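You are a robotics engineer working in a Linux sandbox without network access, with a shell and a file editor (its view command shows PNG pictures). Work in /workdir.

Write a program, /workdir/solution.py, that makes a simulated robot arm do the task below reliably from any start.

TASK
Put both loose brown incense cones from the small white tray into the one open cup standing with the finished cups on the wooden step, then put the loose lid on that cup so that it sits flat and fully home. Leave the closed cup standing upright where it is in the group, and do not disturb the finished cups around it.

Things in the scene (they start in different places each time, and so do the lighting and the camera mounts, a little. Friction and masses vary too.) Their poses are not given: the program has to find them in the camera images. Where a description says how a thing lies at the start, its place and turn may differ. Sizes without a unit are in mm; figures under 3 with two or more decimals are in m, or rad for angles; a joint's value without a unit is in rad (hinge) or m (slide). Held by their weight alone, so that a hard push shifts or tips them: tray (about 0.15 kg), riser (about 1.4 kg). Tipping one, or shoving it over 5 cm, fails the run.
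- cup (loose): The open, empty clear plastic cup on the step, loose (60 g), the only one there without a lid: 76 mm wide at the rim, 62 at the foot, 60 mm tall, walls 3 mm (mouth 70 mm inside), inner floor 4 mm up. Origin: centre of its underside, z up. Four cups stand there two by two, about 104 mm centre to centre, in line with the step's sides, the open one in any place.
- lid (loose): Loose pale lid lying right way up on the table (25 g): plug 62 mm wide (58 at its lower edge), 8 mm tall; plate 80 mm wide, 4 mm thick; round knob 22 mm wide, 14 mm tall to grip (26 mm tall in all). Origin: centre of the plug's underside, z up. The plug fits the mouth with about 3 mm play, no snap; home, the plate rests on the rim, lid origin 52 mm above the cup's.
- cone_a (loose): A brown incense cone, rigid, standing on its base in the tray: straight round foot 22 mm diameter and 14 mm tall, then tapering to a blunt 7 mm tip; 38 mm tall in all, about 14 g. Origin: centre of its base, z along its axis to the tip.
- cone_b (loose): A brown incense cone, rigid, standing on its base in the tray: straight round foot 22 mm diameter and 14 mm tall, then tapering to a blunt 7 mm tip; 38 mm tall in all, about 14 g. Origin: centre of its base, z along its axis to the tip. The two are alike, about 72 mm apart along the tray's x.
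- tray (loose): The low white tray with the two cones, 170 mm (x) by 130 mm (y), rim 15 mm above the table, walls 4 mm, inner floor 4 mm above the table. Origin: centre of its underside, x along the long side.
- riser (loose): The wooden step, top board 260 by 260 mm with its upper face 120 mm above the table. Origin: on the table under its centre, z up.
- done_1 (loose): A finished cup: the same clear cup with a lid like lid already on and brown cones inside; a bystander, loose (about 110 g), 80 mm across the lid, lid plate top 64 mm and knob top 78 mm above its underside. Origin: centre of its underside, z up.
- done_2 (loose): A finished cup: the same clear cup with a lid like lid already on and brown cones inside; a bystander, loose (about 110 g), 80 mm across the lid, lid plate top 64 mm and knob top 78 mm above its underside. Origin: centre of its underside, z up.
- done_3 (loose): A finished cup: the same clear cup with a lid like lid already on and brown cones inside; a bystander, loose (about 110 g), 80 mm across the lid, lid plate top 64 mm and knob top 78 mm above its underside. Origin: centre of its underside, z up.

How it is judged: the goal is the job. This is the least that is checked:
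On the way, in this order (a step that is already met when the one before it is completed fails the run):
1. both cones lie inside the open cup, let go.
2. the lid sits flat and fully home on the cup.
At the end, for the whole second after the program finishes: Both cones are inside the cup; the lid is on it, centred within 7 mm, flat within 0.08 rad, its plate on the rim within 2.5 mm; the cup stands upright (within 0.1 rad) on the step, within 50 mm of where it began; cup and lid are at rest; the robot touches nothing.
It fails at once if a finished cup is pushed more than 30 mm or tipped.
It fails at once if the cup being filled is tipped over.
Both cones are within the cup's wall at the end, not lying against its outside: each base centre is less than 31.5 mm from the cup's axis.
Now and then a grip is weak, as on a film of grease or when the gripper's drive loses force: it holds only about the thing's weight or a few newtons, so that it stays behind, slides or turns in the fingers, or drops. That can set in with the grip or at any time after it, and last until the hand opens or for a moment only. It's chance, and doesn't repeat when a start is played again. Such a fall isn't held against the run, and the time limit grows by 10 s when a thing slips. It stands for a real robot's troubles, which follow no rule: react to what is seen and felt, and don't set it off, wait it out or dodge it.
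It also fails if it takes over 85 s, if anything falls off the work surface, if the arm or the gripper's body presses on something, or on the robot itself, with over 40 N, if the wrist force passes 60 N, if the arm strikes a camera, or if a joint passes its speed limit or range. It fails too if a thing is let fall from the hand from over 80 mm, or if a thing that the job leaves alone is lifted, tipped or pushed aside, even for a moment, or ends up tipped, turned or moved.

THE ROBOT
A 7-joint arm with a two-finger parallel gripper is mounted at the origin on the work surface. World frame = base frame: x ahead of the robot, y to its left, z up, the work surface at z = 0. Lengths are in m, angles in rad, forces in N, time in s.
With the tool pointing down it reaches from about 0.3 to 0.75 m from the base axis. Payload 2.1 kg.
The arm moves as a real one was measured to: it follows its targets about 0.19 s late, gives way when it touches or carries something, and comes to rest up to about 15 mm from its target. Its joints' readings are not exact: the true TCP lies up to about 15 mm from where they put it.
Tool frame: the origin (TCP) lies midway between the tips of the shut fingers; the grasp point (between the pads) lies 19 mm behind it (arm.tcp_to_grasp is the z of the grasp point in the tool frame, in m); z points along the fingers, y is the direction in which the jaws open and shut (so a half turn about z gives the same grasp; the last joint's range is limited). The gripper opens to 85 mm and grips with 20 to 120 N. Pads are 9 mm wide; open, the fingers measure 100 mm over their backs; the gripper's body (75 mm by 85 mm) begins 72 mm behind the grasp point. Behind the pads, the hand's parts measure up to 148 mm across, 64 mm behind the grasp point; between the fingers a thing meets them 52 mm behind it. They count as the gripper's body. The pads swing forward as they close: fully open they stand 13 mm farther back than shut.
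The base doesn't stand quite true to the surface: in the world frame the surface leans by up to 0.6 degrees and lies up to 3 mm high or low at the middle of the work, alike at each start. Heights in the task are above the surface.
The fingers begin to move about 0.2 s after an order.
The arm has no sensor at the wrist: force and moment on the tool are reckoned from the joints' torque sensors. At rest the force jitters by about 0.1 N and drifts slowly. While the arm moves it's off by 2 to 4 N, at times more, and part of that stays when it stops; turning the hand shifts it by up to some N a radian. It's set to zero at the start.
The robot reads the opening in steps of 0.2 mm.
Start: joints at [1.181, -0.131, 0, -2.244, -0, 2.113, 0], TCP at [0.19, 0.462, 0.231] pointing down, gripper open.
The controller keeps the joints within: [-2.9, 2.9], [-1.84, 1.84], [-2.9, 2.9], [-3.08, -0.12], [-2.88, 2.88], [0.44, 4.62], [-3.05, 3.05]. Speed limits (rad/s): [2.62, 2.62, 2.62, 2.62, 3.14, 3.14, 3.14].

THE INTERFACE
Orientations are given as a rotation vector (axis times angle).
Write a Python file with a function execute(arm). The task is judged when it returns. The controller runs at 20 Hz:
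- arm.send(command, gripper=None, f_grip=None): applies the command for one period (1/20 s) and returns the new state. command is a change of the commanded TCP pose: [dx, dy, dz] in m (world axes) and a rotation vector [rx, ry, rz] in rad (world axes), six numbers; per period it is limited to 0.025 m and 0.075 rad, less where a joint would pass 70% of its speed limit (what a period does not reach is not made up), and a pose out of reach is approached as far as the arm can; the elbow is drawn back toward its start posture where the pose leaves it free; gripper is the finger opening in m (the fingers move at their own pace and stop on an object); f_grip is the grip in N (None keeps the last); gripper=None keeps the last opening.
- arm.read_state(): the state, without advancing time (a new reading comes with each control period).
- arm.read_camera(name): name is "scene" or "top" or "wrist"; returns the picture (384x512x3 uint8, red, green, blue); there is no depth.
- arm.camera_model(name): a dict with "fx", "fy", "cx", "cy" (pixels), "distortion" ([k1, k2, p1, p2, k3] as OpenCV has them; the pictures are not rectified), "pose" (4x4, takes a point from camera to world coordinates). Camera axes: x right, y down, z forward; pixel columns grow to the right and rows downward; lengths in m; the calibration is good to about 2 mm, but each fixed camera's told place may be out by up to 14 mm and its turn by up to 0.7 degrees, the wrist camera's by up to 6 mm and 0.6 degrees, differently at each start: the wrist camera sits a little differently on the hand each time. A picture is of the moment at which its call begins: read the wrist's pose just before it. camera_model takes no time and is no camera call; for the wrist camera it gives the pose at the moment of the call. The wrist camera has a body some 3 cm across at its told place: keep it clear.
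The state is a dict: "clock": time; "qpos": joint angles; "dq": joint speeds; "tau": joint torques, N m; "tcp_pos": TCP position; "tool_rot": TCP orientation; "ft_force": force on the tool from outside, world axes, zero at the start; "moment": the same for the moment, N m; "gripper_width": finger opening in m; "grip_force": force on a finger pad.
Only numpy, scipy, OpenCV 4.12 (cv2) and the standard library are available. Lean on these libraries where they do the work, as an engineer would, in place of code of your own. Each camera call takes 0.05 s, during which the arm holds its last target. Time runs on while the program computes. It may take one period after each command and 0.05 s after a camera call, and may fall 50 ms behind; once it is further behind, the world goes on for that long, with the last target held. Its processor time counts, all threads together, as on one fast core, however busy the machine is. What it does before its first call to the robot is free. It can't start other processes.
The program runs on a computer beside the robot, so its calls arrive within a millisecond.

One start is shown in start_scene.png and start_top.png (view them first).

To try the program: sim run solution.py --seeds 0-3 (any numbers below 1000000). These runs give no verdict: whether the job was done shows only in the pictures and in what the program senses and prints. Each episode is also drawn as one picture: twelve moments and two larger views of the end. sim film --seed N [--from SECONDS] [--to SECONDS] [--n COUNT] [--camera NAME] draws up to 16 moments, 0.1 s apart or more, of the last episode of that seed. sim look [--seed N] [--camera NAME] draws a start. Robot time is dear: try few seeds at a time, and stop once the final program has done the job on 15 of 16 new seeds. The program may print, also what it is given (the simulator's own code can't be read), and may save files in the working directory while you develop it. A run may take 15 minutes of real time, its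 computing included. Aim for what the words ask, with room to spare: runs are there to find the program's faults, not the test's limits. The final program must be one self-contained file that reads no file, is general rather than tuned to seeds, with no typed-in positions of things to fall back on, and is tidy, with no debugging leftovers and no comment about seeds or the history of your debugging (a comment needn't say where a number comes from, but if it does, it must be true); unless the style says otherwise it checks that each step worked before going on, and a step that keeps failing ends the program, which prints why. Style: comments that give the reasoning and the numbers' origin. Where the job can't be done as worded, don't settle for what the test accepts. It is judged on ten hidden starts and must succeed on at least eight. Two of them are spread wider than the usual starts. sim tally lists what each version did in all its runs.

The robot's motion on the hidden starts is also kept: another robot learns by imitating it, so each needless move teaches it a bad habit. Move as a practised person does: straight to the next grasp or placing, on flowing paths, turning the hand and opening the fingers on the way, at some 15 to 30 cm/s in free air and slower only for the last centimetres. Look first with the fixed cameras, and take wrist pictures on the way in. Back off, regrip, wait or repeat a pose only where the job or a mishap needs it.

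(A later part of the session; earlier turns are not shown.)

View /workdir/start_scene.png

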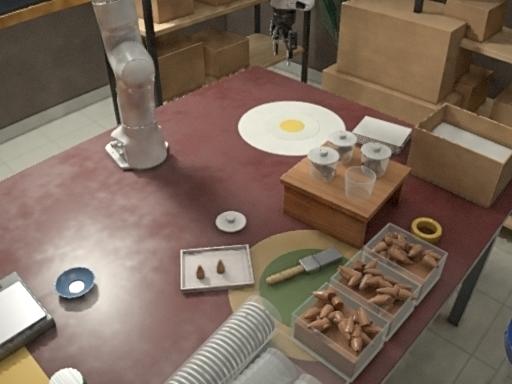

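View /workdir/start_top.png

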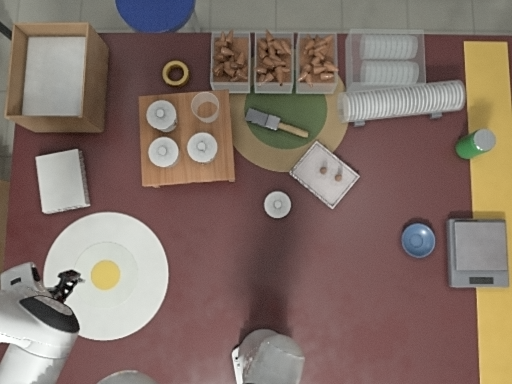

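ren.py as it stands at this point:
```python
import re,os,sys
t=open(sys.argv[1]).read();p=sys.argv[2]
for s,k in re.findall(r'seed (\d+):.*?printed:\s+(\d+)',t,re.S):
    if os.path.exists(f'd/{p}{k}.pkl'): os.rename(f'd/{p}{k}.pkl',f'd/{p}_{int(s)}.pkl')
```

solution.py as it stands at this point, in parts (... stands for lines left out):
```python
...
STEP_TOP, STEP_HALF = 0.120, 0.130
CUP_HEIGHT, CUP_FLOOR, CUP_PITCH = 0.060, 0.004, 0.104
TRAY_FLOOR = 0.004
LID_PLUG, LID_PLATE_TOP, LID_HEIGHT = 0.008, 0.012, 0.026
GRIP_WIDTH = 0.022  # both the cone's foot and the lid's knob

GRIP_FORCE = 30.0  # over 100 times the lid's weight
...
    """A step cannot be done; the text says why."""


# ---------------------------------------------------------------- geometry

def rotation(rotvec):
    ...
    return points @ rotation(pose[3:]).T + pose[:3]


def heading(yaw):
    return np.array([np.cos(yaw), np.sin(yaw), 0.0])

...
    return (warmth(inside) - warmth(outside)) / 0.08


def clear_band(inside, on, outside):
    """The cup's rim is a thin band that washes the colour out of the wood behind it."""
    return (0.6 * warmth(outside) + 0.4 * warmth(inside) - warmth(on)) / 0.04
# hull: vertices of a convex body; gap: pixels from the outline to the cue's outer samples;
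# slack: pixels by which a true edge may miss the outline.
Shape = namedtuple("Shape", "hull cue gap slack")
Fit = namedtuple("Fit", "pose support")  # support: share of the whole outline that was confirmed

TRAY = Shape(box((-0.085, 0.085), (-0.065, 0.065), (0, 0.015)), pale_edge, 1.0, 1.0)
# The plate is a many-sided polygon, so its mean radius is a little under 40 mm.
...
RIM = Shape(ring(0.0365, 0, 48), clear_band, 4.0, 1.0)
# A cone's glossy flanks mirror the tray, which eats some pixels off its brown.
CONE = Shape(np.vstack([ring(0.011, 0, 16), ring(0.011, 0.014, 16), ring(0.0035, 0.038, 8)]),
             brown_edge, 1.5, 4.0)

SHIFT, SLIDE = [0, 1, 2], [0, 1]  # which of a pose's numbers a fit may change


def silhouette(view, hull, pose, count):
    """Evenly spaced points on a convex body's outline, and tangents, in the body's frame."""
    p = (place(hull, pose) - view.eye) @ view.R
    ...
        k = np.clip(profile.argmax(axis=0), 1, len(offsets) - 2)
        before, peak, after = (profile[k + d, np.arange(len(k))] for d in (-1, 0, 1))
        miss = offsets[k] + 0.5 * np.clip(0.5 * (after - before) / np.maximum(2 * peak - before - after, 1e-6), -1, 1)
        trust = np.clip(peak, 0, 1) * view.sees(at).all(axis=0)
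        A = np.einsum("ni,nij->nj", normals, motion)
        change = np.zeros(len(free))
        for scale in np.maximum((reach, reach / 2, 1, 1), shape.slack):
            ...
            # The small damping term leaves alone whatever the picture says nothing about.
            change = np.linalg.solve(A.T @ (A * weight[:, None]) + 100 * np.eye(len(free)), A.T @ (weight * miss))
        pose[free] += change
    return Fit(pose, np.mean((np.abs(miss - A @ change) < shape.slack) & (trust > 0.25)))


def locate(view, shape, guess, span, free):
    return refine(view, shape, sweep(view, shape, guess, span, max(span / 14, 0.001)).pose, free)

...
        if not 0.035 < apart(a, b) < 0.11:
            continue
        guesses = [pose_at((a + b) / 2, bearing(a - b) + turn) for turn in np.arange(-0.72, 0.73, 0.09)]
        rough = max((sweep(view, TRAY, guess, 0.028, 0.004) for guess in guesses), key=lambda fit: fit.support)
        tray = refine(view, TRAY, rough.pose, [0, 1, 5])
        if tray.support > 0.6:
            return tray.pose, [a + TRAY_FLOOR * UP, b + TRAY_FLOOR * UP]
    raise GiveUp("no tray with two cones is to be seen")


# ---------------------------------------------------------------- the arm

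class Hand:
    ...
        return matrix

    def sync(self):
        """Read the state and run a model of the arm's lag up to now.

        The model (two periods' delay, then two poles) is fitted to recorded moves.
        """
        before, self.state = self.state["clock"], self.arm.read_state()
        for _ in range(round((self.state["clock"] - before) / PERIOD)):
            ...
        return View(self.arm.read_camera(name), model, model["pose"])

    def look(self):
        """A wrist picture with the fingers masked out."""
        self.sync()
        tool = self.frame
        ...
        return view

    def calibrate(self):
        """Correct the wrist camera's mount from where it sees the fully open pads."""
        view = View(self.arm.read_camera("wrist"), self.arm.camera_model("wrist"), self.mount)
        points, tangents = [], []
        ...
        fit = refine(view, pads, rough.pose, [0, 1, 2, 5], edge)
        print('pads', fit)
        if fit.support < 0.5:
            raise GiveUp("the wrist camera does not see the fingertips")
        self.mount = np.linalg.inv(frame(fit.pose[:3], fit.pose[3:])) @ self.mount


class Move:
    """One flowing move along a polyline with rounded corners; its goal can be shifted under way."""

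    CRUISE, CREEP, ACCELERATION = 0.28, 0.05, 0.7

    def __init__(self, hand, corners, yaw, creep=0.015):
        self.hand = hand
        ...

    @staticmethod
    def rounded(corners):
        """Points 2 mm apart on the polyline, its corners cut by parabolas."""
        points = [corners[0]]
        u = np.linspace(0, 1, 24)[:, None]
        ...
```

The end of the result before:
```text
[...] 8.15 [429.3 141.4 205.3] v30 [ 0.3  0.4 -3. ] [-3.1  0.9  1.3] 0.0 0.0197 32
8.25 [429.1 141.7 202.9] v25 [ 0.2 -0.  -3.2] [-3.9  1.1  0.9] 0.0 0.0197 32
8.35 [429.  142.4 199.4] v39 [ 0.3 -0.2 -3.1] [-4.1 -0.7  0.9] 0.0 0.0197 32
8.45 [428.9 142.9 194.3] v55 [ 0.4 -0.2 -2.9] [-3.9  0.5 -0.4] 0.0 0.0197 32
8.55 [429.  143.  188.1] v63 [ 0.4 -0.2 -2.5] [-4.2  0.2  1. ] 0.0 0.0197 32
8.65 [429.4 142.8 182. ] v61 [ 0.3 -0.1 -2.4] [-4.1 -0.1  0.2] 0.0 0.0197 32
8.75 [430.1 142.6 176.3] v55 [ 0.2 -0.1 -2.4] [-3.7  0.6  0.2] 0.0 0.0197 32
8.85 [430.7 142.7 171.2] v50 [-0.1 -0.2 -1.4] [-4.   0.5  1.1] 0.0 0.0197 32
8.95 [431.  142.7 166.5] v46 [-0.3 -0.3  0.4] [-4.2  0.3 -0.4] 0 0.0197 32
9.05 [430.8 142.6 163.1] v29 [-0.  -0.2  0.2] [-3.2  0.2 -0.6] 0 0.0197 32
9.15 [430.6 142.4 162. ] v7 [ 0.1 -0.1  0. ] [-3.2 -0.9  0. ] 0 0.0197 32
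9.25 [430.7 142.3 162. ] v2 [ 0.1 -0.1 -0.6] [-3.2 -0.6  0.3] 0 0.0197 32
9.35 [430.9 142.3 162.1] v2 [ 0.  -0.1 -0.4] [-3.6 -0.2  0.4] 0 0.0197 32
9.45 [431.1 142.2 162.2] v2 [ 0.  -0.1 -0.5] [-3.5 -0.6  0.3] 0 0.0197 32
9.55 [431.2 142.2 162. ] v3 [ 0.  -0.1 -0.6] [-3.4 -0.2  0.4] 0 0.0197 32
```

```bash
cd /workdir; python3 - <<'E'
import pickle,cv2,numpy as np
r=[]
for s in (1,2):
    P=[p for p in pickle.load(open(f'd/r_{s}.pkl','rb'))['pics'] if p[0]=='wrist']
    r.append(np.hstack([p[3] for p in P[-5:-1]]))
cv2.imwrite('pics/a.png',np.vstack(r)[:,:,::-1])
E
```

View /workdir/pics/a.png

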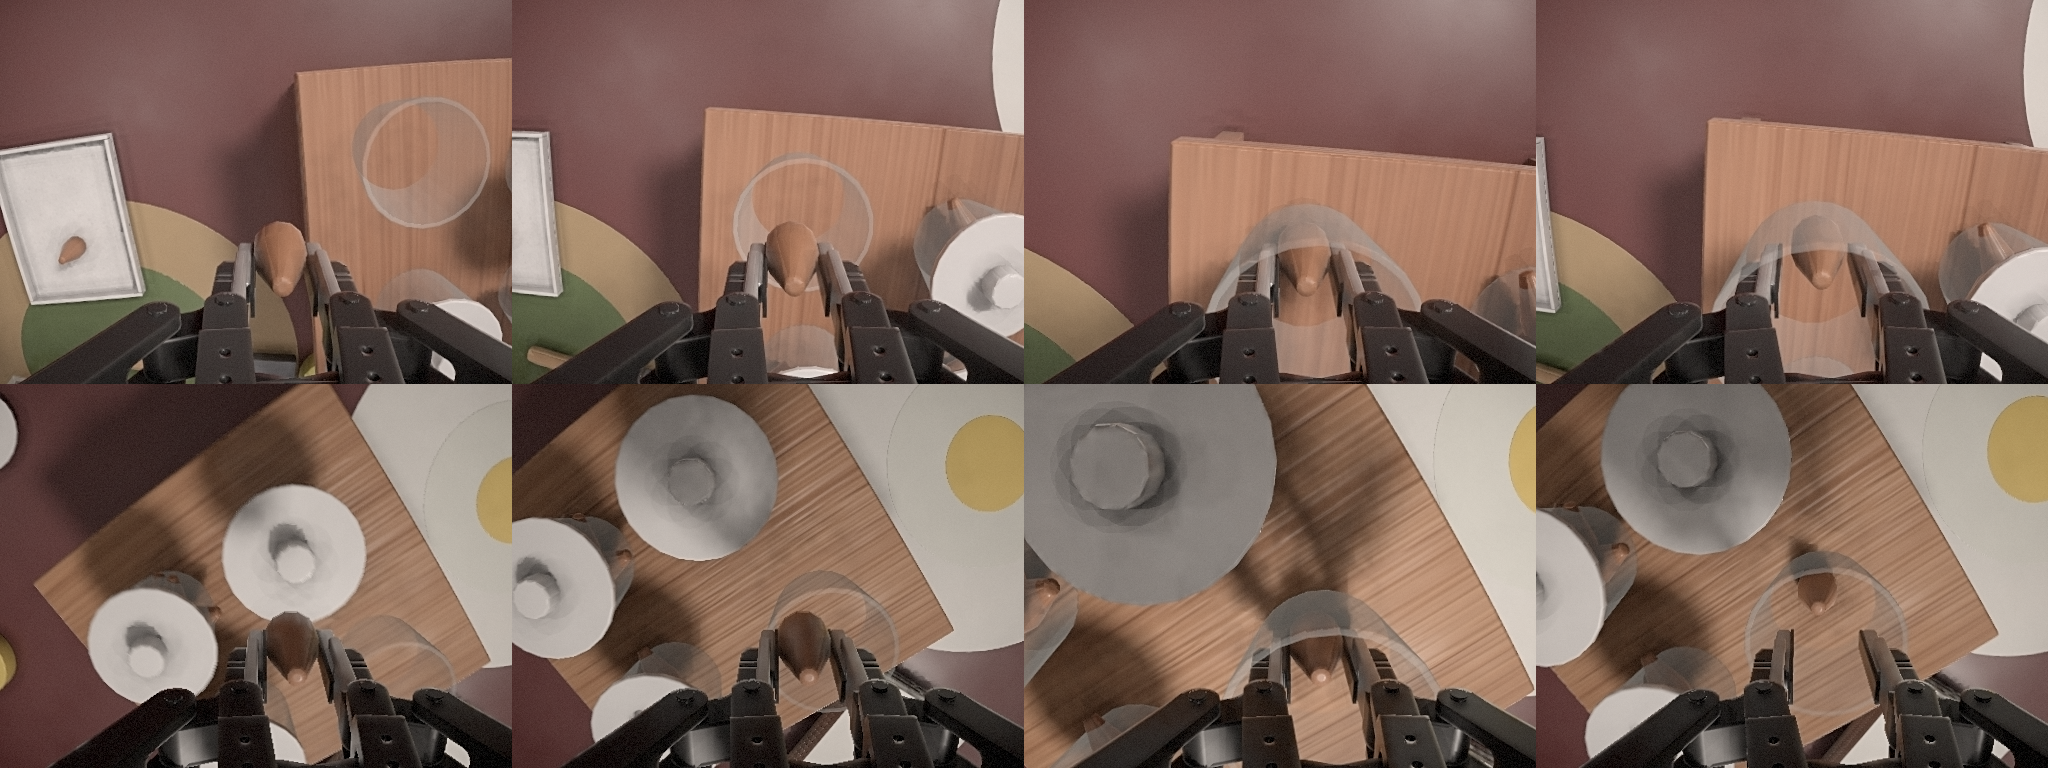

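```bash
cd /workdir; python3 - <<'E'
s=open('solution.py').read()
head=s[:s.index("# ---------------------------------------------------------------- the arm")]
a=head.index("GRIP_WIDTH ="); b=head.index("# ---------------------------------------------------------------- geometry")
head=head[:a]+'''LID_RADIUS = 0.040

GRIP_FORCE = 30.0  # N, over 100 times the lid's weight
OPEN_TO_PICK = 0.046  # 12 mm to spare on each side of the 22 mm foot or knob
OPEN_IN_CUP = 0.026  # just enough to let go: opened wider, the fingers could wedge in the cup
TRAVEL_HEIGHT = 0.250  # the knobs reach 0.198, and a held lid hangs 16 mm below the fingertips
CONTACT = 6.0  # N; a sudden rise of this size is more than the force reading's error in motion
TRIES = 4


class GiveUp(Exception):
    """A step cannot be done; the text says why."""


class Mishap(Exception):
    """The thing being fetched is not where it should be, on the table or in the hand."""


'''+head[b:]
head=head.replace("0.008, 0.012, 0.026\n","0.008, 0.012, 0.026\n",1)
head=head.replace('''def heading(yaw):''','''def orientation(attitude):
    """The tool's axes for an attitude: tilt about world x and y, and yaw, from pointing down."""
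    return rotation([attitude[0], attitude[1], 0]) @ rotation(attitude[2] * UP) @ np.diag([1.0, -1.0, -1.0])


def wrap(angle):
    return (angle + np.pi) % (2 * np.pi) - np.pi


def heading(yaw):''')
head=head.replace('''def clear_band(''','''def any_edge(inside, on, outside):
    """For a cone on an unknown ground; on wood, shading is all that shows it."""
    return np.abs(inside - outside).sum(axis=-1) / brightness(on) / 0.15


def clear_band(''')
head=head.replace('''Fit = namedtuple("Fit", "pose support")  # support: share of the whole outline that was confirmed
''','''

class Fit(namedtuple("Fit", "pose support visible", defaults=[1.0])):
    """support, visible: the shares of the whole outline that were confirmed and were in view."""

    @property
    def sound(self):
        return self.visible > 0.4 and self.support > 0.65 * self.visible

''')
head=head.replace('''             brown_edge, 1.5, 4.0)
''','''             brown_edge, 1.5, 4.0)
STRAY_CONE = Shape(CONE.hull, any_edge, 1.0, 2.0)
# Origin on the ground under the foot, x toward the tip.  It may rest on its foot (level) or
# on its taper (tip 0.3 rad down); the model lies between the two.
LYING_CONE = Shape(place(CONE.hull - 0.010 * UP, np.array([0, 0, 0.0115, 0, np.pi / 2 + 0.2, 0])), any_edge, 1.0, 2.5)
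''')
head=head.replace('''        trust = np.clip(peak, 0, 1) * view.sees(at).all(axis=0)
''','''        visible = view.sees(at).all(axis=0)
        trust = np.clip(peak, 0, 1) * visible
''').replace("(trust > 0.25)))","(trust > 0.25)), visible.mean())")
head=head.replace('''SHIFT, SLIDE = [0, 1, 2], [0, 1]  # which of a pose's numbers a fit may change''','''# Which of a pose's numbers a fit may change.
SLIDE, SHIFT, SLIDE_TURN, SHIFT_TURN, SHIFT_TILT = [0, 1], [0, 1, 2], [0, 1, 5], [0, 1, 2, 5], [0, 1, 2, 3, 4]''').replace("rough.pose, [0, 1, 5])","rough.pose, SLIDE_TURN)")
open('head.py','w').write(head)
E
cat > tail.py <<'E'
def find_newcomers(before, now, pale, count):
    """Pixels at which something pale (lid) or brown (cone) has turned up between two pictures."""
    old, new = (cv2.GaussianBlur(view.image.astype(np.float32), (0, 0), 1.0) for view in (before, now))
    old *= np.median(brightness(new) / brightness(old))  # the exposure may have changed
    change = np.clip(np.abs(new - old).sum(axis=-1) / brightness(new) / 0.25, 0, 1)
    if pale:
        alike, size = (warmth(new) < 0.05) & (paleness(new) > paleness(old)), 8.0
    else:
        # Brown has more green than blue; the table's red has not.
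        alike, size = (warmth(new) > 0.06) & (new[..., 1] - new[..., 2] > 0.015 * brightness(new)), 2.5
    score, pixels = cv2.GaussianBlur(change * alike, (0, 0), size), []
    for _ in range(count):
        _, best, _, pixel = cv2.minMaxLoc(score)
        if best > 0.15:
            pixels.append(pixel)
        cv2.circle(score, pixel, round(4 * size), 0, -1)
    return pixels


# ---------------------------------------------------------------- the arm

def hand_parts(width):
    """The hand as boxes in the tool frame: fingertips, fingers, two pairs of links, body, camera.

    The fingers' and links' sizes are read off wrist pictures.
    """
    sections = ((0.006, (-0.001, 0.009), (0.001, -0.040)), (0.010, (0, 0.016), (-0.024, -0.050)),
                (0.012, (0, 0.034), (-0.045, -0.090)), (0.012, (0, 0.050), (-0.070, -0.090)))
    jaws = [box((-half, half), [side * (width / 2 + y) for y in ys], zs)
            for half, ys, zs in sections for side in (1, -1)]
    return jaws, [box((-0.038, 0, 0.038), (-0.043, 0, 0.043), (-0.091, -0.13, -0.17)),
                  box((-0.09,), (-0.005, 0.03), (-0.155, -0.19))]


class Hand:
    """The tool, steered by a wanted position and attitude, and the cameras."""

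    def __init__(self, arm):
        self.arm = arm
        self.state = arm.read_state()
        self.wanted, self.velocity = self.position.copy(), np.zeros(3)
        self.sent, self.sent_axes = self.position.copy(), rotation(self.state["tool_rot"])
        self.attitude = bearing(self.sent_axes[:, 0]) * UP
        self.opening, self.holding = None, False
        self.lean = np.zeros(3)  # error of the reported orientation, in the arm's own plane
        self.lead, self.sag = np.zeros(3), np.zeros(3)
        self.lagging = [self.sent] * 4
        self.usual_force = self.state["ft_force"][2]
        self.mount = np.linalg.inv(self.frame) @ arm.camera_model("wrist")["pose"]

    @property
    def position(self):
        return self.state["tcp_pos"]

    @property
    def width(self):
        return self.state["gripper_width"]

    @property
    def touching(self):
        return self.state["ft_force"][2] - self.usual_force > CONTACT

    @property
    def correction(self):
        # The error comes from the arm's joints, so it swings round the base with the arm.
        return rotation(rotation(bearing(self.position) * UP) @ self.lean)

    @property
    def frame(self):
        matrix = frame(self.position, self.state["tool_rot"])
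        matrix[:3, :3] = self.correction @ matrix[:3, :3]
        return matrix

    def sync(self):
        """Read the state and run a model of the arm's lag up to now.

        The model (two periods' delay, then two poles) is fitted to recorded moves.
        """
        before, self.state = self.state["clock"], self.arm.read_state()
        for _ in range(round((self.state["clock"] - before) / PERIOD)):
            queued, due, last, older = self.lagging
            self.lagging = [self.sent - self.lead, queued, 0.15 * due + 1.45 * last - 0.6 * older, last]

    def tick(self, trim=True):
        """One period toward the wanted pose; raises Mishap if a held thing is gone."""
        self.sync()
        self.usual_force += 0.1 * (self.state["ft_force"][2] - self.usual_force)
        # Shoulder and elbow trail more than the other joints, which bends the path toward or
        # away from the base; lead them by as much (factors fitted to recorded moves).
        out = heading(bearing(self.wanted))
        rise = self.velocity[2]
        self.lead = self.lead + 0.2 * (out * (0.085 * self.velocity @ out - 0.045 * rise) + 0.026 * rise * UP - self.lead)
        # What is left unexplained is sag from friction and load, and is added back; not so in
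        # contact (trim off), where that would only build up force.
        if trim:
            self.sag = np.clip(self.sag + 0.4 * (self.position - self.lagging[2] - self.sag), -0.025, 0.025)
        # Steps stay under the controller's limits, so that their sum is the commanded pose.
        step = self.wanted + self.lead - self.sag - self.sent
        step *= min(1.0, 0.02 / (np.linalg.norm(step) + 1e-9))
        error = Rotation.from_matrix(self.correction.T @ orientation(self.attitude) @ self.sent_axes.T).as_rotvec()
        turn = np.clip(error, [-0.02, -0.02, -0.065], [0.02, 0.02, 0.065])
        self.sent, self.sent_axes = self.sent + step, rotation(turn) @ self.sent_axes
        self.arm.send(np.r_[step, turn], gripper=self.opening, f_grip=GRIP_FORCE)
        self.sync()
        if self.holding and self.width < 0.004:  # less than even a cone's tip
            raise Mishap("it slipped out of the fingers")

    def wait(self, seconds, until=lambda: False, trim=True):
        self.velocity = np.zeros(3)
        for _ in range(round(seconds / PERIOD)):
            if until():
                break
            self.tick(trim)

    def brake(self):
        """Come smoothly to rest out of an abandoned move."""
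        while np.linalg.norm(self.velocity) > 0.03:
            self.velocity = self.velocity * (1 - min(1.0, 0.05 / np.linalg.norm(self.velocity)))
            self.wanted = self.wanted + self.velocity * PERIOD
            self.tick()

    def close(self):
        """Grip; the order goes out at once, and the arm settles during the fingers' 0.2 s delay."""
        self.opening = 0.0
        self.wait(0.3, trim=not self.touching)
        self.wait(0.6, lambda: self.state["grip_force"] > 0.6 * GRIP_FORCE or self.width < 0.01, trim=False)
        debug('closed', self.state['clock'], self.width, self.state['grip_force'], self.position - self.wanted)
        # Foot and knob are 22 mm wide; squeezed, they read about 19.5 mm.
        if not 0.012 < self.width < 0.026:
            raise Mishap(f"the fingers shut to {1000 * self.width:.0f} mm")
        self.holding = True

    def release(self, opening, trim):
        self.opening = opening
        self.wait(0.15, trim=trim)
        debug('release', self.state['clock'], self.width, self.position - self.wanted, trim)
        self.holding = False
        self.wait(1.5, lambda: self.width > OPEN_IN_CUP - 0.001, trim=False)
        if self.width < OPEN_IN_CUP - 0.003:
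            raise GiveUp("the fingers do not open")

    def overhead(self):
        model = self.arm.camera_model("top")
        return View(self.arm.read_camera("top"), model, model["pose"])

    def look(self):
        """A wrist picture with the fingers masked out."""
        self.sync()
        tool = self.frame
        view = View(self.arm.read_camera("wrist"), self.arm.camera_model("wrist"), tool @ self.mount)
        for part in hand_parts(self.width)[0]:
            view.hide(part @ tool[:3, :3].T + tool[:3, 3])
        return view

    def calibrate(self):
        """Correct the wrist camera's mount from where it sees the fully open pads."""
        view = View(self.arm.read_camera("wrist"), self.arm.camera_model("wrist"), self.mount)
        points, tangents = [], []
        z = -0.0147  # open pads stand 13 mm back; 1.7 mm more makes seen and touched heights agree
        for side in (1, -1):
            # Tip, inner edge and far edge of a pad; its widths are fitted to wrist pictures.
            y = side * (self.width + 0.0005) / 2
            corners = np.array([[-0.004, y + side * 0.006, z], [-0.004, y, z], [0.004, y, z], [0.0035, y, z - 0.022]])
            for a, b in zip(corners, corners[1:]):
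                points.append(a + (b - a) * np.linspace(0.2, 0.8, 10)[:, None])
                tangents.append(np.tile(side * (b - a) / np.linalg.norm(b - a), (10, 1)))
        edge, pads = (np.vstack(points), np.vstack(tangents)), Shape(None, dark_edge, 1.0, 1.0)
        rough = best(sweep(view, pads, pose_at(depth * UP), 0.009, 0.001, edge) for depth in (-0.005, -0.001, 0.003))
        fit = refine(view, pads, rough.pose, SHIFT_TURN, edge)
        debug('pads', fit)
        if fit.support < 0.5:
            raise GiveUp("the wrist camera does not see the fingertips")
        self.mount = np.linalg.inv(frame(fit.pose[:3], fit.pose[3:])) @ self.mount

    def level(self, view, flat):
        """Learn the hand's lean (1 to 2 degrees) from the fitted pose of a thing that lies flat."""
        error = np.cross(rotation(flat[3:])[:, 2], UP)
        if np.linalg.norm(error) < 0.07:
            self.lean = self.lean + rotation(-bearing(self.position) * UP) @ error
            camera = self.frame @ self.mount
            view.R, view.eye = camera[:3, :3], camera[:3, 3]
        debug('lean', np.degrees(error))


class Move:
    """One flowing move along a polyline with rounded corners; its goal can be shifted under way.

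    The last `creep` metres are slow, wait for the hand to line up, and end on contact.
    """

    CRUISE, SLOW, ACCELERATION, TURN_RATE = 0.28, 0.055, 0.65, 1.2

    def __init__(self, hand, corners, attitude, creep=0.0):
        self.hand, self.creep = hand, creep
        self.attitudes = hand.attitude, attitude
        self.path = self.rounded([hand.wanted] + corners)
        steps = np.linalg.norm(np.diff(self.path, axis=0), axis=1) + 1e-9
        arc = np.r_[0, np.cumsum(steps)]
        # Speed limits from cruise, bends, the slow stretch and both ends; then ramps between them.
        direction = np.diff(self.path, axis=0) / steps[:, None]
        bend = np.r_[0, np.linalg.norm(np.diff(direction, axis=0), axis=1) / steps[1:], 0]
        squared = np.minimum(self.CRUISE ** 2, 1.3 * self.ACCELERATION / (bend + 1e-6))
        squared[arc[-1] - arc < creep] = self.SLOW ** 2
        squared[[0, -1]] = 0.01 ** 2
        speed = np.sqrt((squared + 2 * self.ACCELERATION * np.abs(arc[:, None] - arc)).min(axis=1))
        self.times = np.r_[0, np.cumsum(2 * steps / (speed[1:] + speed[:-1]))]
        # The turn takes 60 % of the time and peaks at 1.5 times its mean rate; tilting is slower.
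        turn = np.abs((attitude - hand.attitude) * [3, 3, 1]).max()
        self.times *= max(1.0, 2.5 * turn / self.TURN_RATE / self.times[-1])
        self.time, self.pace, self.landed = 0.0, 1.0, False
        self.shift, self.eased = np.zeros(3), np.zeros((2, 3))

    @staticmethod
    def rounded(corners):
        """Points 2 mm apart on the polyline, its corners cut by parabolas."""
        points = [corners[0]]
        u = np.linspace(0, 1, 24)[:, None]
        for k in range(1, len(corners) - 1):
            legs = corners[k - 1] - corners[k], corners[k + 1] - corners[k]
            a, b = (corners[k] + leg * min(0.5, 0.07 / (np.linalg.norm(leg) + 1e-9)) for leg in legs)
            points.extend((1 - u) ** 2 * a + 2 * u * (1 - u) * corners[k] + u ** 2 * b)
        points = np.array(points + [corners[-1]])
        arc = np.r_[0, np.cumsum(np.linalg.norm(np.diff(points, axis=0), axis=1) + 1e-9)]
        at = np.linspace(0, arc[-1], int(arc[-1] / 0.002) + 3)
        return np.column_stack([np.interp(at, arc, column) for column in points.T])

    @property
    def goal(self):
        return self.path[-1] + self.shift

    def aim(self, goal):
        self.shift = goal - self.path[-1]

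    def off_line(self):
        """The hand's distance from the line along which the move ends."""
        along = self.path[-1] - self.path[-2]
        return np.linalg.norm(np.cross(self.hand.position - self.goal, along)) / (np.linalg.norm(along) + 1e-9)

    def run(self, until=lambda: False):
        """Go on until the condition holds or the move is over."""
        hand = self.hand
        while not (until() or self.landed):
            if self.time >= self.times[-1] and np.linalg.norm(self.eased[1] - self.shift) < 3e-4:
                break
            pace = 1.0
            if np.linalg.norm(hand.wanted - self.goal) < self.creep:
                if hand.touching:
                    hand.wanted, self.landed = hand.position.copy(), True
                    debug('landed', hand.state['clock'], hand.position - self.goal)
                    break
                pace = np.clip((0.007 - self.off_line()) / 0.003, 0.15, 1.0)
            self.pace += 0.5 * (pace - self.pace)
            self.time += PERIOD * self.pace
            # A shift of the goal comes in through two lags, so the speed never jumps.
            self.eased[0] += 0.45 * (self.shift - self.eased[0])
            self.eased[1] += 0.45 * (self.eased[0] - self.eased[1])
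            wanted = np.array([np.interp(self.time, self.times, c) for c in self.path.T]) + self.eased[1]
            hand.wanted, hand.velocity = wanted, (wanted - hand.wanted) / PERIOD
            # The hand turns between leaving one thing and nearing the next.
            u = np.clip((self.time / self.times[-1] - 0.12) / 0.6, 0, 1)
            hand.attitude = self.attitudes[0] + (self.attitudes[1] - self.attitudes[0]) * u * u * (3 - 2 * u)
            hand.tick()

    def run_to_within(self, distance):
        self.run(lambda: np.linalg.norm(self.hand.position - self.goal) < distance)

    def finish(self, tolerance):
        """Run to the end; if the hand is then still beside the goal, give it time to get there."""
        self.run()
        if not self.landed:
            self.hand.wait(1.0, lambda: self.off_line() < tolerance or self.hand.touching)


# ---------------------------------------------------------------- the job

class Thing:
    """A cone or the lid: its shape as it lies now, and its pose."""

    def __init__(self, shape, pose):
        self.shape, self.pose = shape, pose

    @property
    def grip(self):
        """Where the fingertips go: 4 mm above the lid's plate, else low on the cone's foot."""
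        height = LID_PLATE_TOP + 0.004 if self.shape is LID else 0.004 if self.shape is LYING_CONE else 0.005
        return place(height * UP, self.pose)


class Job:
    def __init__(self, arm):
        self.hand = hand = Hand(arm)
        self.home = hand.position.copy()
        self.first_picture = hand.overhead()
        hand.calibrate()
        hand.opening = OPEN_TO_PICK
        self.finished, self.rim = find_cups(self.first_picture)
        self.tray, cones = find_tray(self.first_picture)
        self.cones = [Thing(CONE, pose_at(cone)) for cone in cones]
        lid = find_lids(self.first_picture, 0.0, 1)[0]
        if lid.support < 0.55:
            raise GiveUp("the loose lid is not to be seen")
        self.lid = Thing(LID, lid.pose)
        self.top_error = None  # from the top camera's frame to the hand's, once the tray is seen close up
        self.rim_seen = self.leaving_cup = False

    def run(self):
        self.cones.sort(key=lambda cone: np.linalg.norm(cone.pose[:2]))
        for cone, side in zip(self.cones, (-1, 1)):
            self.persist("cone", cone, lambda: self.put_cone(cone, side))
        self.persist("lid", self.lid, self.put_lid)

    def persist(self, name, thing, put):
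        """Fetch a thing and put it in its place; after a mishap, find it again and retry."""
        hand = self.hand
        for tries_left in reversed(range(TRIES)):
            try:
                self.pick(thing)
                put()
                return
            except Mishap as mishap:
                print(f"{hand.state['clock']:.1f} s, {name}: {mishap}")
                hand.holding = False
                hand.brake()
                if not tries_left:
                    raise GiveUp(f"the {name} failed {TRIES} times, last because {mishap}") from None
            self.find_again(name, thing)
            if self.in_place(thing):
                return

    # ------------------------------------------------------------ the way

    @property
    def step(self):
        """The step's pose: the four cups stand around its middle, in line with its sides."""
        _, a, b = self.finished
        return pose_at(np.r_[(a + b)[:2] / 2, self.tray[2]], bearing(a - b) + np.pi / 4)

    def step_distance(self, points):
        local = (points - self.step[:3]) @ rotation(self.step[3:])
        return np.linalg.norm(np.maximum(np.abs(local[..., :2]) - STEP_HALF, 0), axis=-1)

    def move(self, goal, attitude, fall=0.0, creep=0.0):
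        """Out along the fingers, straight across, over the step where it is in the way, and in."""
        hand = self.hand
        start = hand.wanted
        last = goal - fall * orientation(attitude)[:, 2]
        among_things = start[2] < (0.23 if self.step_distance(start) < 0.06 else 0.07)
        first = start - 0.05 * among_things * orientation(hand.attitude)[:, 2]
        corners = [first, last]
        line = np.linspace(first, last, 60)
        near = line[self.step_distance(line) < 0.06]  # 60 mm: a held lid's radius and a margin
        if len(near) and apart(first, last) > 0.04:
            up, down = (np.r_[p[:2], TRAVEL_HEIGHT] for p in near[[0, -1]])
            # Corners that nearly coincide are merged, to keep the curve wide.
            corners = [first, up] if apart(first, up) > 0.04 else [np.r_[first[:2], max(first[2], TRAVEL_HEIGHT)]]
            corners += [down, last] if apart(down, last) > 0.04 else [np.r_[last[:2], max(last[2], TRAVEL_HEIGHT)]]
        kept = [start]
        for corner in corners + [goal]:
            if np.linalg.norm(corner - kept[-1]) > 0.001:
                kept.append(corner)
        return Move(hand, kept[1:] or [goal], attitude, creep)

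    def clearance(self, points):
        """The least distance of some points from the step, the cups and the tray's rim."""
        height = points[:, 2] - self.tray[2]
        gaps = [np.hypot(self.step_distance(points), np.maximum(height - STEP_TOP, 0))]
        for cup in self.finished + [self.rim]:
            radial = np.linalg.norm(points[:, :2] - cup[:2], axis=1)
            gaps.append(np.maximum(radial - LID_RADIUS, points[:, 2] - self.rim[2] - 0.004))
        local = (points - self.tray[:3]) @ rotation(self.tray[3:])
        from_wall = np.abs((np.abs(local[:, :2]) - [0.083, 0.063]).max(axis=1)) - 0.002
        gaps.append(np.maximum(from_wall, height - 0.015))
        return np.min(gaps)

    def grasp_attitude(self, thing):
        """Upright and untwisted if there is room; else the least turn and tilt that make room."""
        jaws, rest = hand_parts(OPEN_TO_PICK)
        points = np.vstack(jaws + rest)
        points = points[points[:, 2] < -0.01]  # the very tips go near the ground on purpose
        ahead = bearing(thing.pose)
        if thing.shape is LYING_CONE:
            # Across the axis; the closing jaws square up a cone that lies somewhat askew.
            turns = [(wrap(thing.pose[5] + flip + skew - ahead), 3 * abs(skew))
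                     for flip in (0, np.pi) for skew in (0, -0.35, 0.35)]
        else:
            turns = [(turn, 0.0) for turn in np.arange(-6, 7) * np.pi / 12]
        tilts = [np.zeros(3)] + [*ring(0.2, 0, 8), *ring(0.4, 0, 8)]
        if thing.shape is LID:
            tilts = [np.cross(UP, rotation(thing.pose[3:])[:, 2])]
        options = sorted(((abs(turn) + cost + 8 * np.linalg.norm(tilt), tilt + (ahead + turn) * UP)
                          for turn, cost in turns if abs(turn) < 2.5 for tilt in tilts), key=lambda option: option[0])
        rooms = []
        for _, attitude in options:
            rooms.append(self.clearance(points @ orientation(attitude).T + thing.grip))
            if rooms[-1] > 0.010:
                return attitude
        debug('rooms', max(rooms))
        if max(rooms) < 0.0:
            raise GiveUp("there is no room to grip it without pushing a cup, the step or the tray")
        return options[np.argmax(rooms)][1]

    # ------------------------------------------------------------ measuring on the way

    def measure_tray(self, view):
        """The tray gives the cones' height; its first sight also ties the two cameras together."""
        first = self.top_error is None
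        fit = locate(view, TRAY, self.tray, 0.05 if first else 0.012, list(range(6)) if first else SHIFT_TURN)
        if first and fit.sound:
            self.hand.level(view, fit.pose)
            fit = locate(view, TRAY, pose_at(fit.pose[:3], self.tray[5]), 0.012, SHIFT_TURN)
        debug('tray', fit)
        if not fit.sound:
            return
        shift = fit.pose[:3] - self.tray[:3]
        self.tray = fit.pose
        for cone in self.cones:
            if cone.shape is CONE:
                cone.pose[:3] += shift
        if first:
            self.top_error = shift
            for position in self.finished + [self.rim, self.lid.pose[:3]]:
                position += shift

    def measure_rim(self, view):
        fit = locate(view, RIM, pose_at(self.rim), 0.015 if self.rim_seen else 0.035, SHIFT)
        debug('rim', fit, self.hand.position)
        if not (fit.sound and abs(fit.pose[2] - self.rim[2]) < 0.012):
            return False
        self.rim, self.rim_seen = fit.pose[:3], True
        return True

    def leave_cup(self, move):
        """On the way out, the empty hand has the best view of the cup: see that it still stands."""
        hand = self.hand
        self.leaving_cup = False
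        for height in (0.02, 0.045):
            move.run(lambda: hand.position[2] > self.rim[2] + height)
            hand.opening = OPEN_TO_PICK
            if self.measure_rim(hand.look()):
                return
        self.rim_seen = False

    def hover_at_cup(self):
        """Look for a cup that was missed on the way, from beside it so that nothing held hides it."""
        aside = 0.10 * heading(bearing(self.rim) - np.pi / 2) + 0.03 * heading(bearing(self.rim))
        self.rim_seen = False
        for spot in (self.rim + aside, self.rim - aside):
            self.move(np.r_[spot[:2], TRAVEL_HEIGHT + 0.02], bearing(self.rim) * UP).finish(0.005)
            if self.measure_rim(self.hand.look()):
                return
        raise GiveUp("the open cup is not to be seen standing in its place")

    # ------------------------------------------------------------ picking and placing

    def pick(self, thing):
        hand = self.hand
        if not 0.26 < np.linalg.norm(thing.pose[:2]) < 0.80:
            raise GiveUp("it lies out of reach")
        move = self.move(thing.grip, self.grasp_attitude(thing), fall=0.11, creep=0.02)
        if self.leaving_cup:
            self.leave_cup(move)
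        hand.opening = OPEN_TO_PICK
        seen = False
        # The first picture finds the thing; the second, from close by, is the exact one.
        for distance in (0.135, 0.07):
            move.run_to_within(distance)
            view = hand.look()
            if thing.shape is CONE and (distance > 0.1 or self.top_error is None):
                self.measure_tray(view)
            span = 0.035 if thing.shape is LID and not seen else 0.014
            free = SHIFT if thing.shape is LID else SLIDE_TURN if thing.shape is LYING_CONE else SLIDE
            fit = locate(view, thing.shape, thing.pose, span, free)
            debug('thing', fit)
            seen = fit.sound
            if seen:
                thing.pose = fit.pose
            move.aim(thing.grip)
        if not seen:
            raise Mishap("it is not where it was")
        move.finish(0.002)
        hand.close()

    def put_cone(self, cone, side):
        """Let a cone go inside the cup, on the near (-1) or far (+1) side of its floor."""
        hand = self.hand
        yaw = bearing(self.rim)
        if cone.shape is LYING_CONE:
            # Crosswise, to fit beside the other one; its middle is 9 mm tipward of the grip.
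            tipward = np.sign(np.cos(cone.pose[5] - hand.attitude[2]))
            turned = yaw + np.copysign(np.pi / 2, wrap(hand.attitude[2] - bearing(hand.position)))
            slot, yaw = side * 0.010 * heading(yaw) - tipward * 0.009 * heading(turned) - 0.014 * UP, turned
        else:
            # The floor's radius is 28 mm: at 13.5 mm a foot clears wall and neighbour alike.
            # 24 mm deep is where the fingers widen; the cone drops the last 27 mm.
            slot = side * 0.0135 * heading(yaw) - 0.024 * UP
        for _ in range(2):
            move = self.move(self.rim + slot, yaw * UP, fall=0.095, creep=0.042)
            seen = False
            for distance in (0.12, 0.065):
                move.run_to_within(distance)
                view = hand.look()
                view.hide(place(cone.shape.hull * 1.15, pose_at(hand.position - 0.005 * UP, cone.pose[5])))
                seen |= self.measure_rim(view)
                move.aim(self.rim + slot)
            if seen:
                move.finish(0.003)
                # Still gripped and down in the mouth, it can only end up inside.
                if hand.position[2] < self.rim[2] - 0.004:
                    hand.release(OPEN_IN_CUP, trim=not move.landed)
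                    self.leaving_cup = True
                    return
            hand.brake()
            self.hover_at_cup()
        raise GiveUp("the cone does not go into the cup")

    def put_lid(self):
        hand = self.hand
        if not self.rim_seen:
            self.hover_at_cup()
        # From the lid's origin to the fingertips; measured again in case it has slid.
        grip = (LID_PLATE_TOP + 0.004) * UP
        seat = self.rim - (LID_PLUG + 0.001) * UP  # 1 mm low, so that it surely rests on the rim
        move = self.move(seat + grip, bearing(self.rim) * UP, fall=0.075, creep=0.028)
        move.run_to_within(0.055)
        fit = locate(hand.look(), LID, pose_at(hand.position - grip), 0.008, SHIFT)
        debug('held', hand.position - fit.pose[:3], fit)
        if fit.sound:
            grip = hand.position - fit.pose[:3]
        move.aim(seat + grip)
        move.finish(0.002)
        hand.release(OPEN_TO_PICK, trim=False)
        self.lid.pose = pose_at(seat)
        self.move(hand.wanted + 0.07 * UP, hand.attitude).run()
        fit = locate(hand.look(), LID, self.lid.pose, 0.02, SHIFT_TILT)
        debug('seated', fit.pose[:3] - self.rim, fit)
        if fit.sound:
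            self.lid.pose = fit.pose
        if not (fit.sound and self.in_place(self.lid)):
            self.rim_seen = False
            raise Mishap("it is not home on the cup")

    def in_place(self, thing):
        offset = thing.pose[:3] - self.rim
        if thing.shape is not LID:
            return np.linalg.norm(offset[:2]) < 0.03 and -CUP_HEIGHT - 0.01 < offset[2] < -0.02
        # With its plug caught on the rim it would be 0.11 rad askew, 4 mm high and 6 mm off centre.
        return (np.linalg.norm(offset[:2]) < 0.007 and abs(offset[2] + LID_PLUG) < 0.003
                and np.linalg.norm(thing.pose[3:5]) < 0.07)

    # ------------------------------------------------------------ after a mishap

    def ground(self, point):
        """The height of whatever would carry a small thing at this place."""
        if apart(point, self.rim) < 0.033:
            return self.rim[2] - CUP_HEIGHT + CUP_FLOOR
        if min(apart(point, cup) for cup in self.finished) < LID_RADIUS - 0.005:
            return self.rim[2] + LID_PLATE_TOP - LID_PLUG
        if self.step_distance(point) == 0:
            return self.rim[2] - CUP_HEIGHT
        local = (point - self.tray[:3]) @ rotation(self.tray[3:])
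        return self.tray[2] + TRAY_FLOOR * np.all(np.abs(local[:2]) < [0.081, 0.061])

    def inspect(self, thing, spot):
        """Look down at a spot from above it, and take the thing's new pose if it is there."""
        hand = self.hand
        # The camera sees best a little on the base's side of the fingers.
        above = spot + 0.02 * heading(bearing(spot)) + 0.11 * UP
        if self.step_distance(above) < 0.07:
            above[2] = max(above[2], TRAVEL_HEIGHT)
        hand.opening = OPEN_TO_PICK
        self.move(above, bearing(spot) * UP).finish(0.005)
        hand.wait(0.4, lambda: hand.width > OPEN_TO_PICK - 0.002)
        view = hand.look()
        if thing.shape is LID:
            for lid in self.finished:
                if lid[2] + 0.01 > spot[2]:
                    view.hide(place(LID.hull * 1.1, pose_at(lid)))
            shape, fit = LID, best(locate(view, LID, pose_at(spot + z * UP), 0.04, SHIFT_TILT) for z in (0, 0.02, 0.04))
        else:
            guesses = [(STRAY_CONE, 0.0)] + [(LYING_CONE, yaw) for yaw in np.arange(12) * np.pi / 6]
            fits = [(shape, locate(view, shape, pose_at(spot, yaw), 0.028, SLIDE if shape is STRAY_CONE else SLIDE_TURN))
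                    for shape, yaw in guesses]
            shape, fit = max(fits, key=lambda pair: pair[1].support)
        debug('inspect', spot, fit, shape is LYING_CONE)
        if fit.sound:
            thing.shape, thing.pose = shape, fit.pose
        return fit.sound

    def find_again(self, name, thing):
        hand = self.hand
        if np.linalg.norm(hand.position - thing.grip) < 0.12 and self.inspect(thing, thing.pose[:3]):
            return
        # With the arm back at its start, the top picture differs from the first only by what moved.
        self.move(self.home, bearing(self.home) * UP).finish(0.005)
        view = hand.overhead()
        error = np.zeros(3) if self.top_error is None else self.top_error
        view.eye = view.eye + error
        for pixel in find_newcomers(self.first_picture, view, thing.shape is LID, 3):
            # Down the ray to the first thing that carries; a lying thing's top is about 12 mm up.
            for z in np.arange(self.rim[2] + 0.02, self.tray[2] - 0.01, -0.004):
                spot = view.on_plane(pixel, z + 0.012)
                if z <= self.ground(spot):
                    break
            spot[2] = self.ground(spot)
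            if 0.26 < np.linalg.norm(spot[:2]) < 0.80 and self.inspect(thing, spot):
                return
        raise GiveUp(f"the {name} is lost: it is nowhere to be seen within reach")


def execute(arm):
    try:
        Job(arm).run()
        print("Both cones are in the cup and its lid is home.")
    except GiveUp as reason:
        print("Stopped:", reason)
E
python3 - <<'E'
h=open('head.py').read()
h=h.replace('''def locate(view''','''def best(fits):
    return max(fits, key=lambda fit: fit.support)


def locate(view''').replace("max((sweep(view, TRAY, guess, 0.028, 0.004) for guess in guesses), key=lambda fit: fit.support)","best(sweep(view, TRAY, guess, 0.028, 0.004) for guess in guesses)")
open('work.py','w').write(h+open('tail.py').read().replace("_, best, _, pixel","_, value, _, pixel").replace("if best > 0.15","if value > 0.15"))
E
rm head.py tail.py
cat >> harness.txt <<'E'
def debug(*a):
    print(*[('%s s%.2f/%.2f'%(np.round(x.pose*1e3,1),x.support,x.visible) if isinstance(x,Fit) else np.round(x*(1 if a[0]=='lean' else 1e3),1) if isinstance(x,np.ndarray) else round(x,4) if isinstance(x,float) else x) for x in a])
E
cat > go.sh <<'E'
grep -v '^ *debug(' work.py > solution.py
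cat work.py harness.txt $2 > dev.py; sim run dev.py --seeds $1 > r.log; python3 ren.py r.log r; grep -v 'drawn,\|printed:' r.log | sed 's/peaks (.*): {/{/; s/  */ /g'
E
bash go.sh 2-5
```

```text
seed 2: ran (33.55 s)
 {'wrist_N': 11.96, 'joint_speed': 0.3}
 872791
 pads [ 5.6 -0.6 0.8 0. 0. 4.3] s1.00/1.00
 lean [-1.1 10.4 0. ]
 tray [ 423.8 -408.6 -8.8 0. 0. 175.3] s0.49/0.62
 thing [ 391. -394.5 -4.8 0. 0. 0. ] s0.22/0.22
 thing [ 387.5 -390.2 -4.8 0. 0. 0. ] s0.93/1.00
 closed 5.2 0.0199 31.5162 [-1.6 -2.1 7.4]
 rim [426.6 425.4 143.1 0. 0. 0. ] s0.12/0.40 [424.1 330.5 248. ]
 rim [409.8 374.3 171.2 0. 0. 0. ] s0.10/0.77 [423.1 384.6 207.9]
 rim [422.4 424.1 182.6 0. 0. 0. ] s0.76/0.82 [512.1 343.3 270.7]
 rim [422. 425.6 184.7 0. 0. 0. ] s0.80/0.88 [459.7 388.4 260.2]
 rim [421.9 426.9 186.6 0. 0. 0. ] s0.50/0.60 [411.4 411.9 220.9]
 release 12.55 0.0199 [ 0.2 0.3 -1. ] True
 rim [421.6 427. 188.3 0. 0. 0. ] s0.55/0.65 [412.5 414.7 211.6]
 tray [ 429. -397.1 -13.5 0. 0. 164.7] s0.86/0.92
 thing [ 456.5 -408.8 -9.5 0. 0. 0. ] s0.83/0.92
 thing [ 456. -404.5 -9.5 0. 0. 0. ] s1.00/1.00
 closed 18.0 0.0137 25.1502 [ 2. -7.5 12.1]
 rim [422.2 427.6 182.6 0. 0. 0. ] s0.47/0.51 [434.5 370.3 256.7]
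 rim [422.5 426.7 185.2 0. 0. 0. ] s0.74/0.75 [429.7 435.3 217.7]
 release 23.0 0.0137 [-0.9 -1.9 0.4] True
 rim [422. 426.6 187.5 0. 0. 0. ] s0.77/0.84 [433.7 434.5 210. ]
 thing [546.6 36.6 5.5 0. 0. 0. ] s1.00/1.00
 thing [545.7 37.8 4.7 0. 0. 0. ] s0.95/0.95
 closed 27.9 0.0194 30.5248 [0.1 0.7 0.9]
 held [-0.2 -0.3 17.1] [422.3 421.8 229.9 0. 0. 0. ] s0.48/0.70
 release 31.3 0.0194 [-0.7 -0.4 2. ] False
 seated [ 1.2 -1.5 -7. ] [423.2 425.2 180.5 -1.5 -10.3 0. ] s0.90/0.90
 Both cones are in the cup and its lid is home.
seed 3: ran (25.6 s, 0.05 s of it while the program computed)
 {'wrist_N': 4.36, 'joint_speed': 0.29}
 963666
 pads [ 0.8 0.3 -2.5 0. 0. -3.7] s1.00/1.00
 lean [ 1.2 -1.2 0. ]
 tray [ 585.9 -117.6 3.8 0. 0. 22.6] s0.58/0.76
 thing [ 540.4 -116.1 7.8 0. 0. 0. ] s0.88/0.88
 thing [ 537.7 -115.7 7.8 0. 0. 0. ] s0.93/1.00
 closed 4.45 0.0196 29.8398 [-1. 1.8 0.2]
 rim [453.9 227.1 187.6 0. 0. 0. ] s0.65/0.68 [455.8 149.5 253. ]
 rim [454.1 228.9 186.3 0. 0. 0. ] s0.62/0.64 [442.2 218.4 225.7]
 release 7.85 0.0196 [-2.1 -0.5 1.7] True
 rim [453.4 229. 186.4 0. 0. 0. ] s0.59/0.65 [443.7 220.9 209.3]
 tray [ 582.9 -108.8 3.9 0. 0. 21.6] s0.81/0.85
 thing [ 611.3 -124.5 7.9 0. 0. 0. ] s0.99/1.00
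 thing [ 608.9 -123.8 7.9 0. 0. 0. ] s0.84/1.00
 closed 11.6 0.0194 30.4012 [-2.5 1.7 0.7]
 rim [454.3 227.5 184.1 0. 0. 0. ] s0.97/1.00 [494.8 168.3 252.9]
 rim [454. 228.5 184.6 0. 0. 0. ] s0.75/0.75 [466.6 233.6 218.2]
 release 15.05 0.0194 [-1.1 -0.7 0.6] True
 rim [453.6 228.6 185.2 0. 0. 0. ] s0.78/0.83 [467.3 232. 209. ]
 thing [ 601.7 -330.9 7.4 0. 0. 0. ] s0.88/0.88
 thing [ 599.8 -330.7 6.4 0. 0. 0. ] s0.95/0.95
 closed 19.5 0.0192 30.6288 [-0.4 2.1 0.3]
 held [-0.4 -0. 17.4] [451.4 227.3 228.9 0. 0. 0. ] s0.66/0.69
 release 23.35 0.0192 [-1.4 -0.6 3.2] False
 seated [-0. -0.7 -6.8] [453.5 228. 178.4 4.9 -18.7 0. ] s0.89/0.89
 Both cones are in the cup and its lid is home.
seed 4: ran (26.2 s)
 {'wrist_N': 4.98, 'joint_speed': 0.25}
 993785
 pads [-0.1 0.4 4.7 0. 0. -7.8] s0.98/1.00
 lean [ 0.4 0.1 -0. ]
 tray [ 480.2 -146.1 3.9 0. 0. -3015.5] s0.51/0.62
 thing [ 454.5 -169.1 7.9 0. 0. 0. ] s0.00/0.00
 thing [ 452.2 -166.1 7.9 0. 0. 0. ] s0.91/1.00
 closed 4.2 0.0194 29.8101 [-1. 1. 0.8]
 rim [480.4 422. 183.8 0. 0. 0. ] s0.47/0.58 [495.8 335.9 250.8]
 rim [480.8 422.9 186.5 0. 0. 0. ] s0.45/0.64 [475.5 411.1 220.7]
 release 8.3 0.0194 [-0.7 -1.3 -0. ] True
 rim [480.3 422.9 187.3 0. 0. 0. ] s0.45/0.62 [472.3 411.4 211.6]
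 tray [ 480.1 -148.4 4.1 0. 0. -3018.2] s0.84/0.84
 thing [ 502.7 -137.4 8.1 0. 0. 0. ] s0.98/1.00
 thing [ 501.1 -136.4 8.1 0. 0. 0. ] s0.93/1.00
 closed 12.65 0.0194 30.1946 [0.9 0.5 0.6]
 rim [481. 421.3 185. 0. 0. 0. ] s0.50/0.54 [494.1 362.5 253.6]
 rim [481.1 422.4 185.7 0. 0. 0. ] s0.71/0.71 [489.8 427.8 221.4]
 release 16.7 0.0194 [-0.6 -1.8 0.2] True
 rim [480.6 422.7 186.6 0. 0. 0. ] s0.82/0.82 [492.2 429.3 210.6]
 thing [514.4 7.3 5.9 0. 0. 0. ] s0.95/0.95
 thing [513.2 8.7 5.2 0. 0. 0. ] s0.91/0.91
 closed 20.65 0.0194 30.3334 [-1.9 0.3 0.5]
 held [-1.2 -1.2 16.5] [483.4 418.2 231.6 0. 0. 0. ] s0.66/0.68
 release 23.95 0.0194 [ 0.3 -0.3 3.2] False
 seated [ 2. -1.5 -6.6] [482.7 421.2 180.1 -19.3 -12.9 0. ] s0.85/0.85
 Both cones are in the cup and its lid is home.
seed 5: ran (29.4 s, 0.05 s of it while the program computed)
 {'wrist_N': 4.43, 'joint_speed': 0.27}
 311409
 pads [-3.1 -1. 2.5 0. 0. 4.5] s0.95/1.00
 lean [ 0.9 0.1 -0. ]
 tray [ 465.4 -157.7 3.1 0. 0. -2694.3] s0.56/0.67
 thing [ 428.6 -161.9 7.1 0. 0. 0. ] s0.40/0.40
 thing [ 426. -161.9 7.1 0. 0. 0. ] s0.98/1.00
 closed 4.7 0.0194 29.9701 [0.2 0.9 0.4]
 rim [491.6 426.8 179.2 0. 0. 0. ] s0.20/0.20 [476.2 326. 250.3]
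 rim [491.5 423.5 186.6 0. 0. 0. ] s0.39/0.40 [480.3 391.4 218.7]
 rim [491.2 422.1 183.9 0. 0. 0. ] s0.69/0.88 [573.5 343.1 269.3]
 rim [492.1 422.2 186. 0. 0. 0. ] s0.80/0.81 [528.2 387.2 261.4]
 rim [491.7 423.8 187.1 0. 0. 0. ] s0.60/0.60 [481. 410.4 222.2]
 release 11.3 0.0194 [ 0.9 0.6 -0.9] True
 rim [491.3 423.9 187.1 0. 0. 0. ] s0.57/0.61 [480.4 412.2 213.1]
 tray [ 465. -159.6 3.3 0. 0. -2693.4] s0.86/0.86
 thing [ 486.1 -144.8 7.3 0. 0. 0. ] s0.91/1.00
 thing [ 484.8 -144.2 7.3 0. 0. 0. ] s0.98/1.00
 closed 15.65 0.0194 30.1144 [-1. 0.9 0. ]
 rim [491.3 423.9 182.6 0. 0. 0. ] s0.46/0.49 [501.4 354.9 253.9]
 rim [491.9 423.2 186.2 0. 0. 0. ] s0.69/0.72 [500.3 428.5 223.4]
 release 19.75 0.0194 [-0.5 -1.8 -0.4] True
 rim [491.7 423.4 186.7 0. 0. 0. ] s0.79/0.82 [503.3 430.1 211.8]
 thing [661.7 23.6 6.2 0. 0. 0. ] s0.86/0.86
 thing [660.6 24. 5.5 0. 0. 0. ] s0.93/0.93
 closed 23.75 0.0194 30.7579 [-1.6 1.1 0.2]
 held [-1.2 -1.5 16.4] [495.3 418.4 231.8 0. 0. 0. ] s0.59/0.65
 release 27.15 0.0194 [1.1 0.5 2.7] False
 seated [ 1.9 -0.4 -6.1] [493.6 423. 180.6 -1. 14.2 0. ] s0.82/0.82
 Both cones are in the cup and its lid is home.
4 run
```

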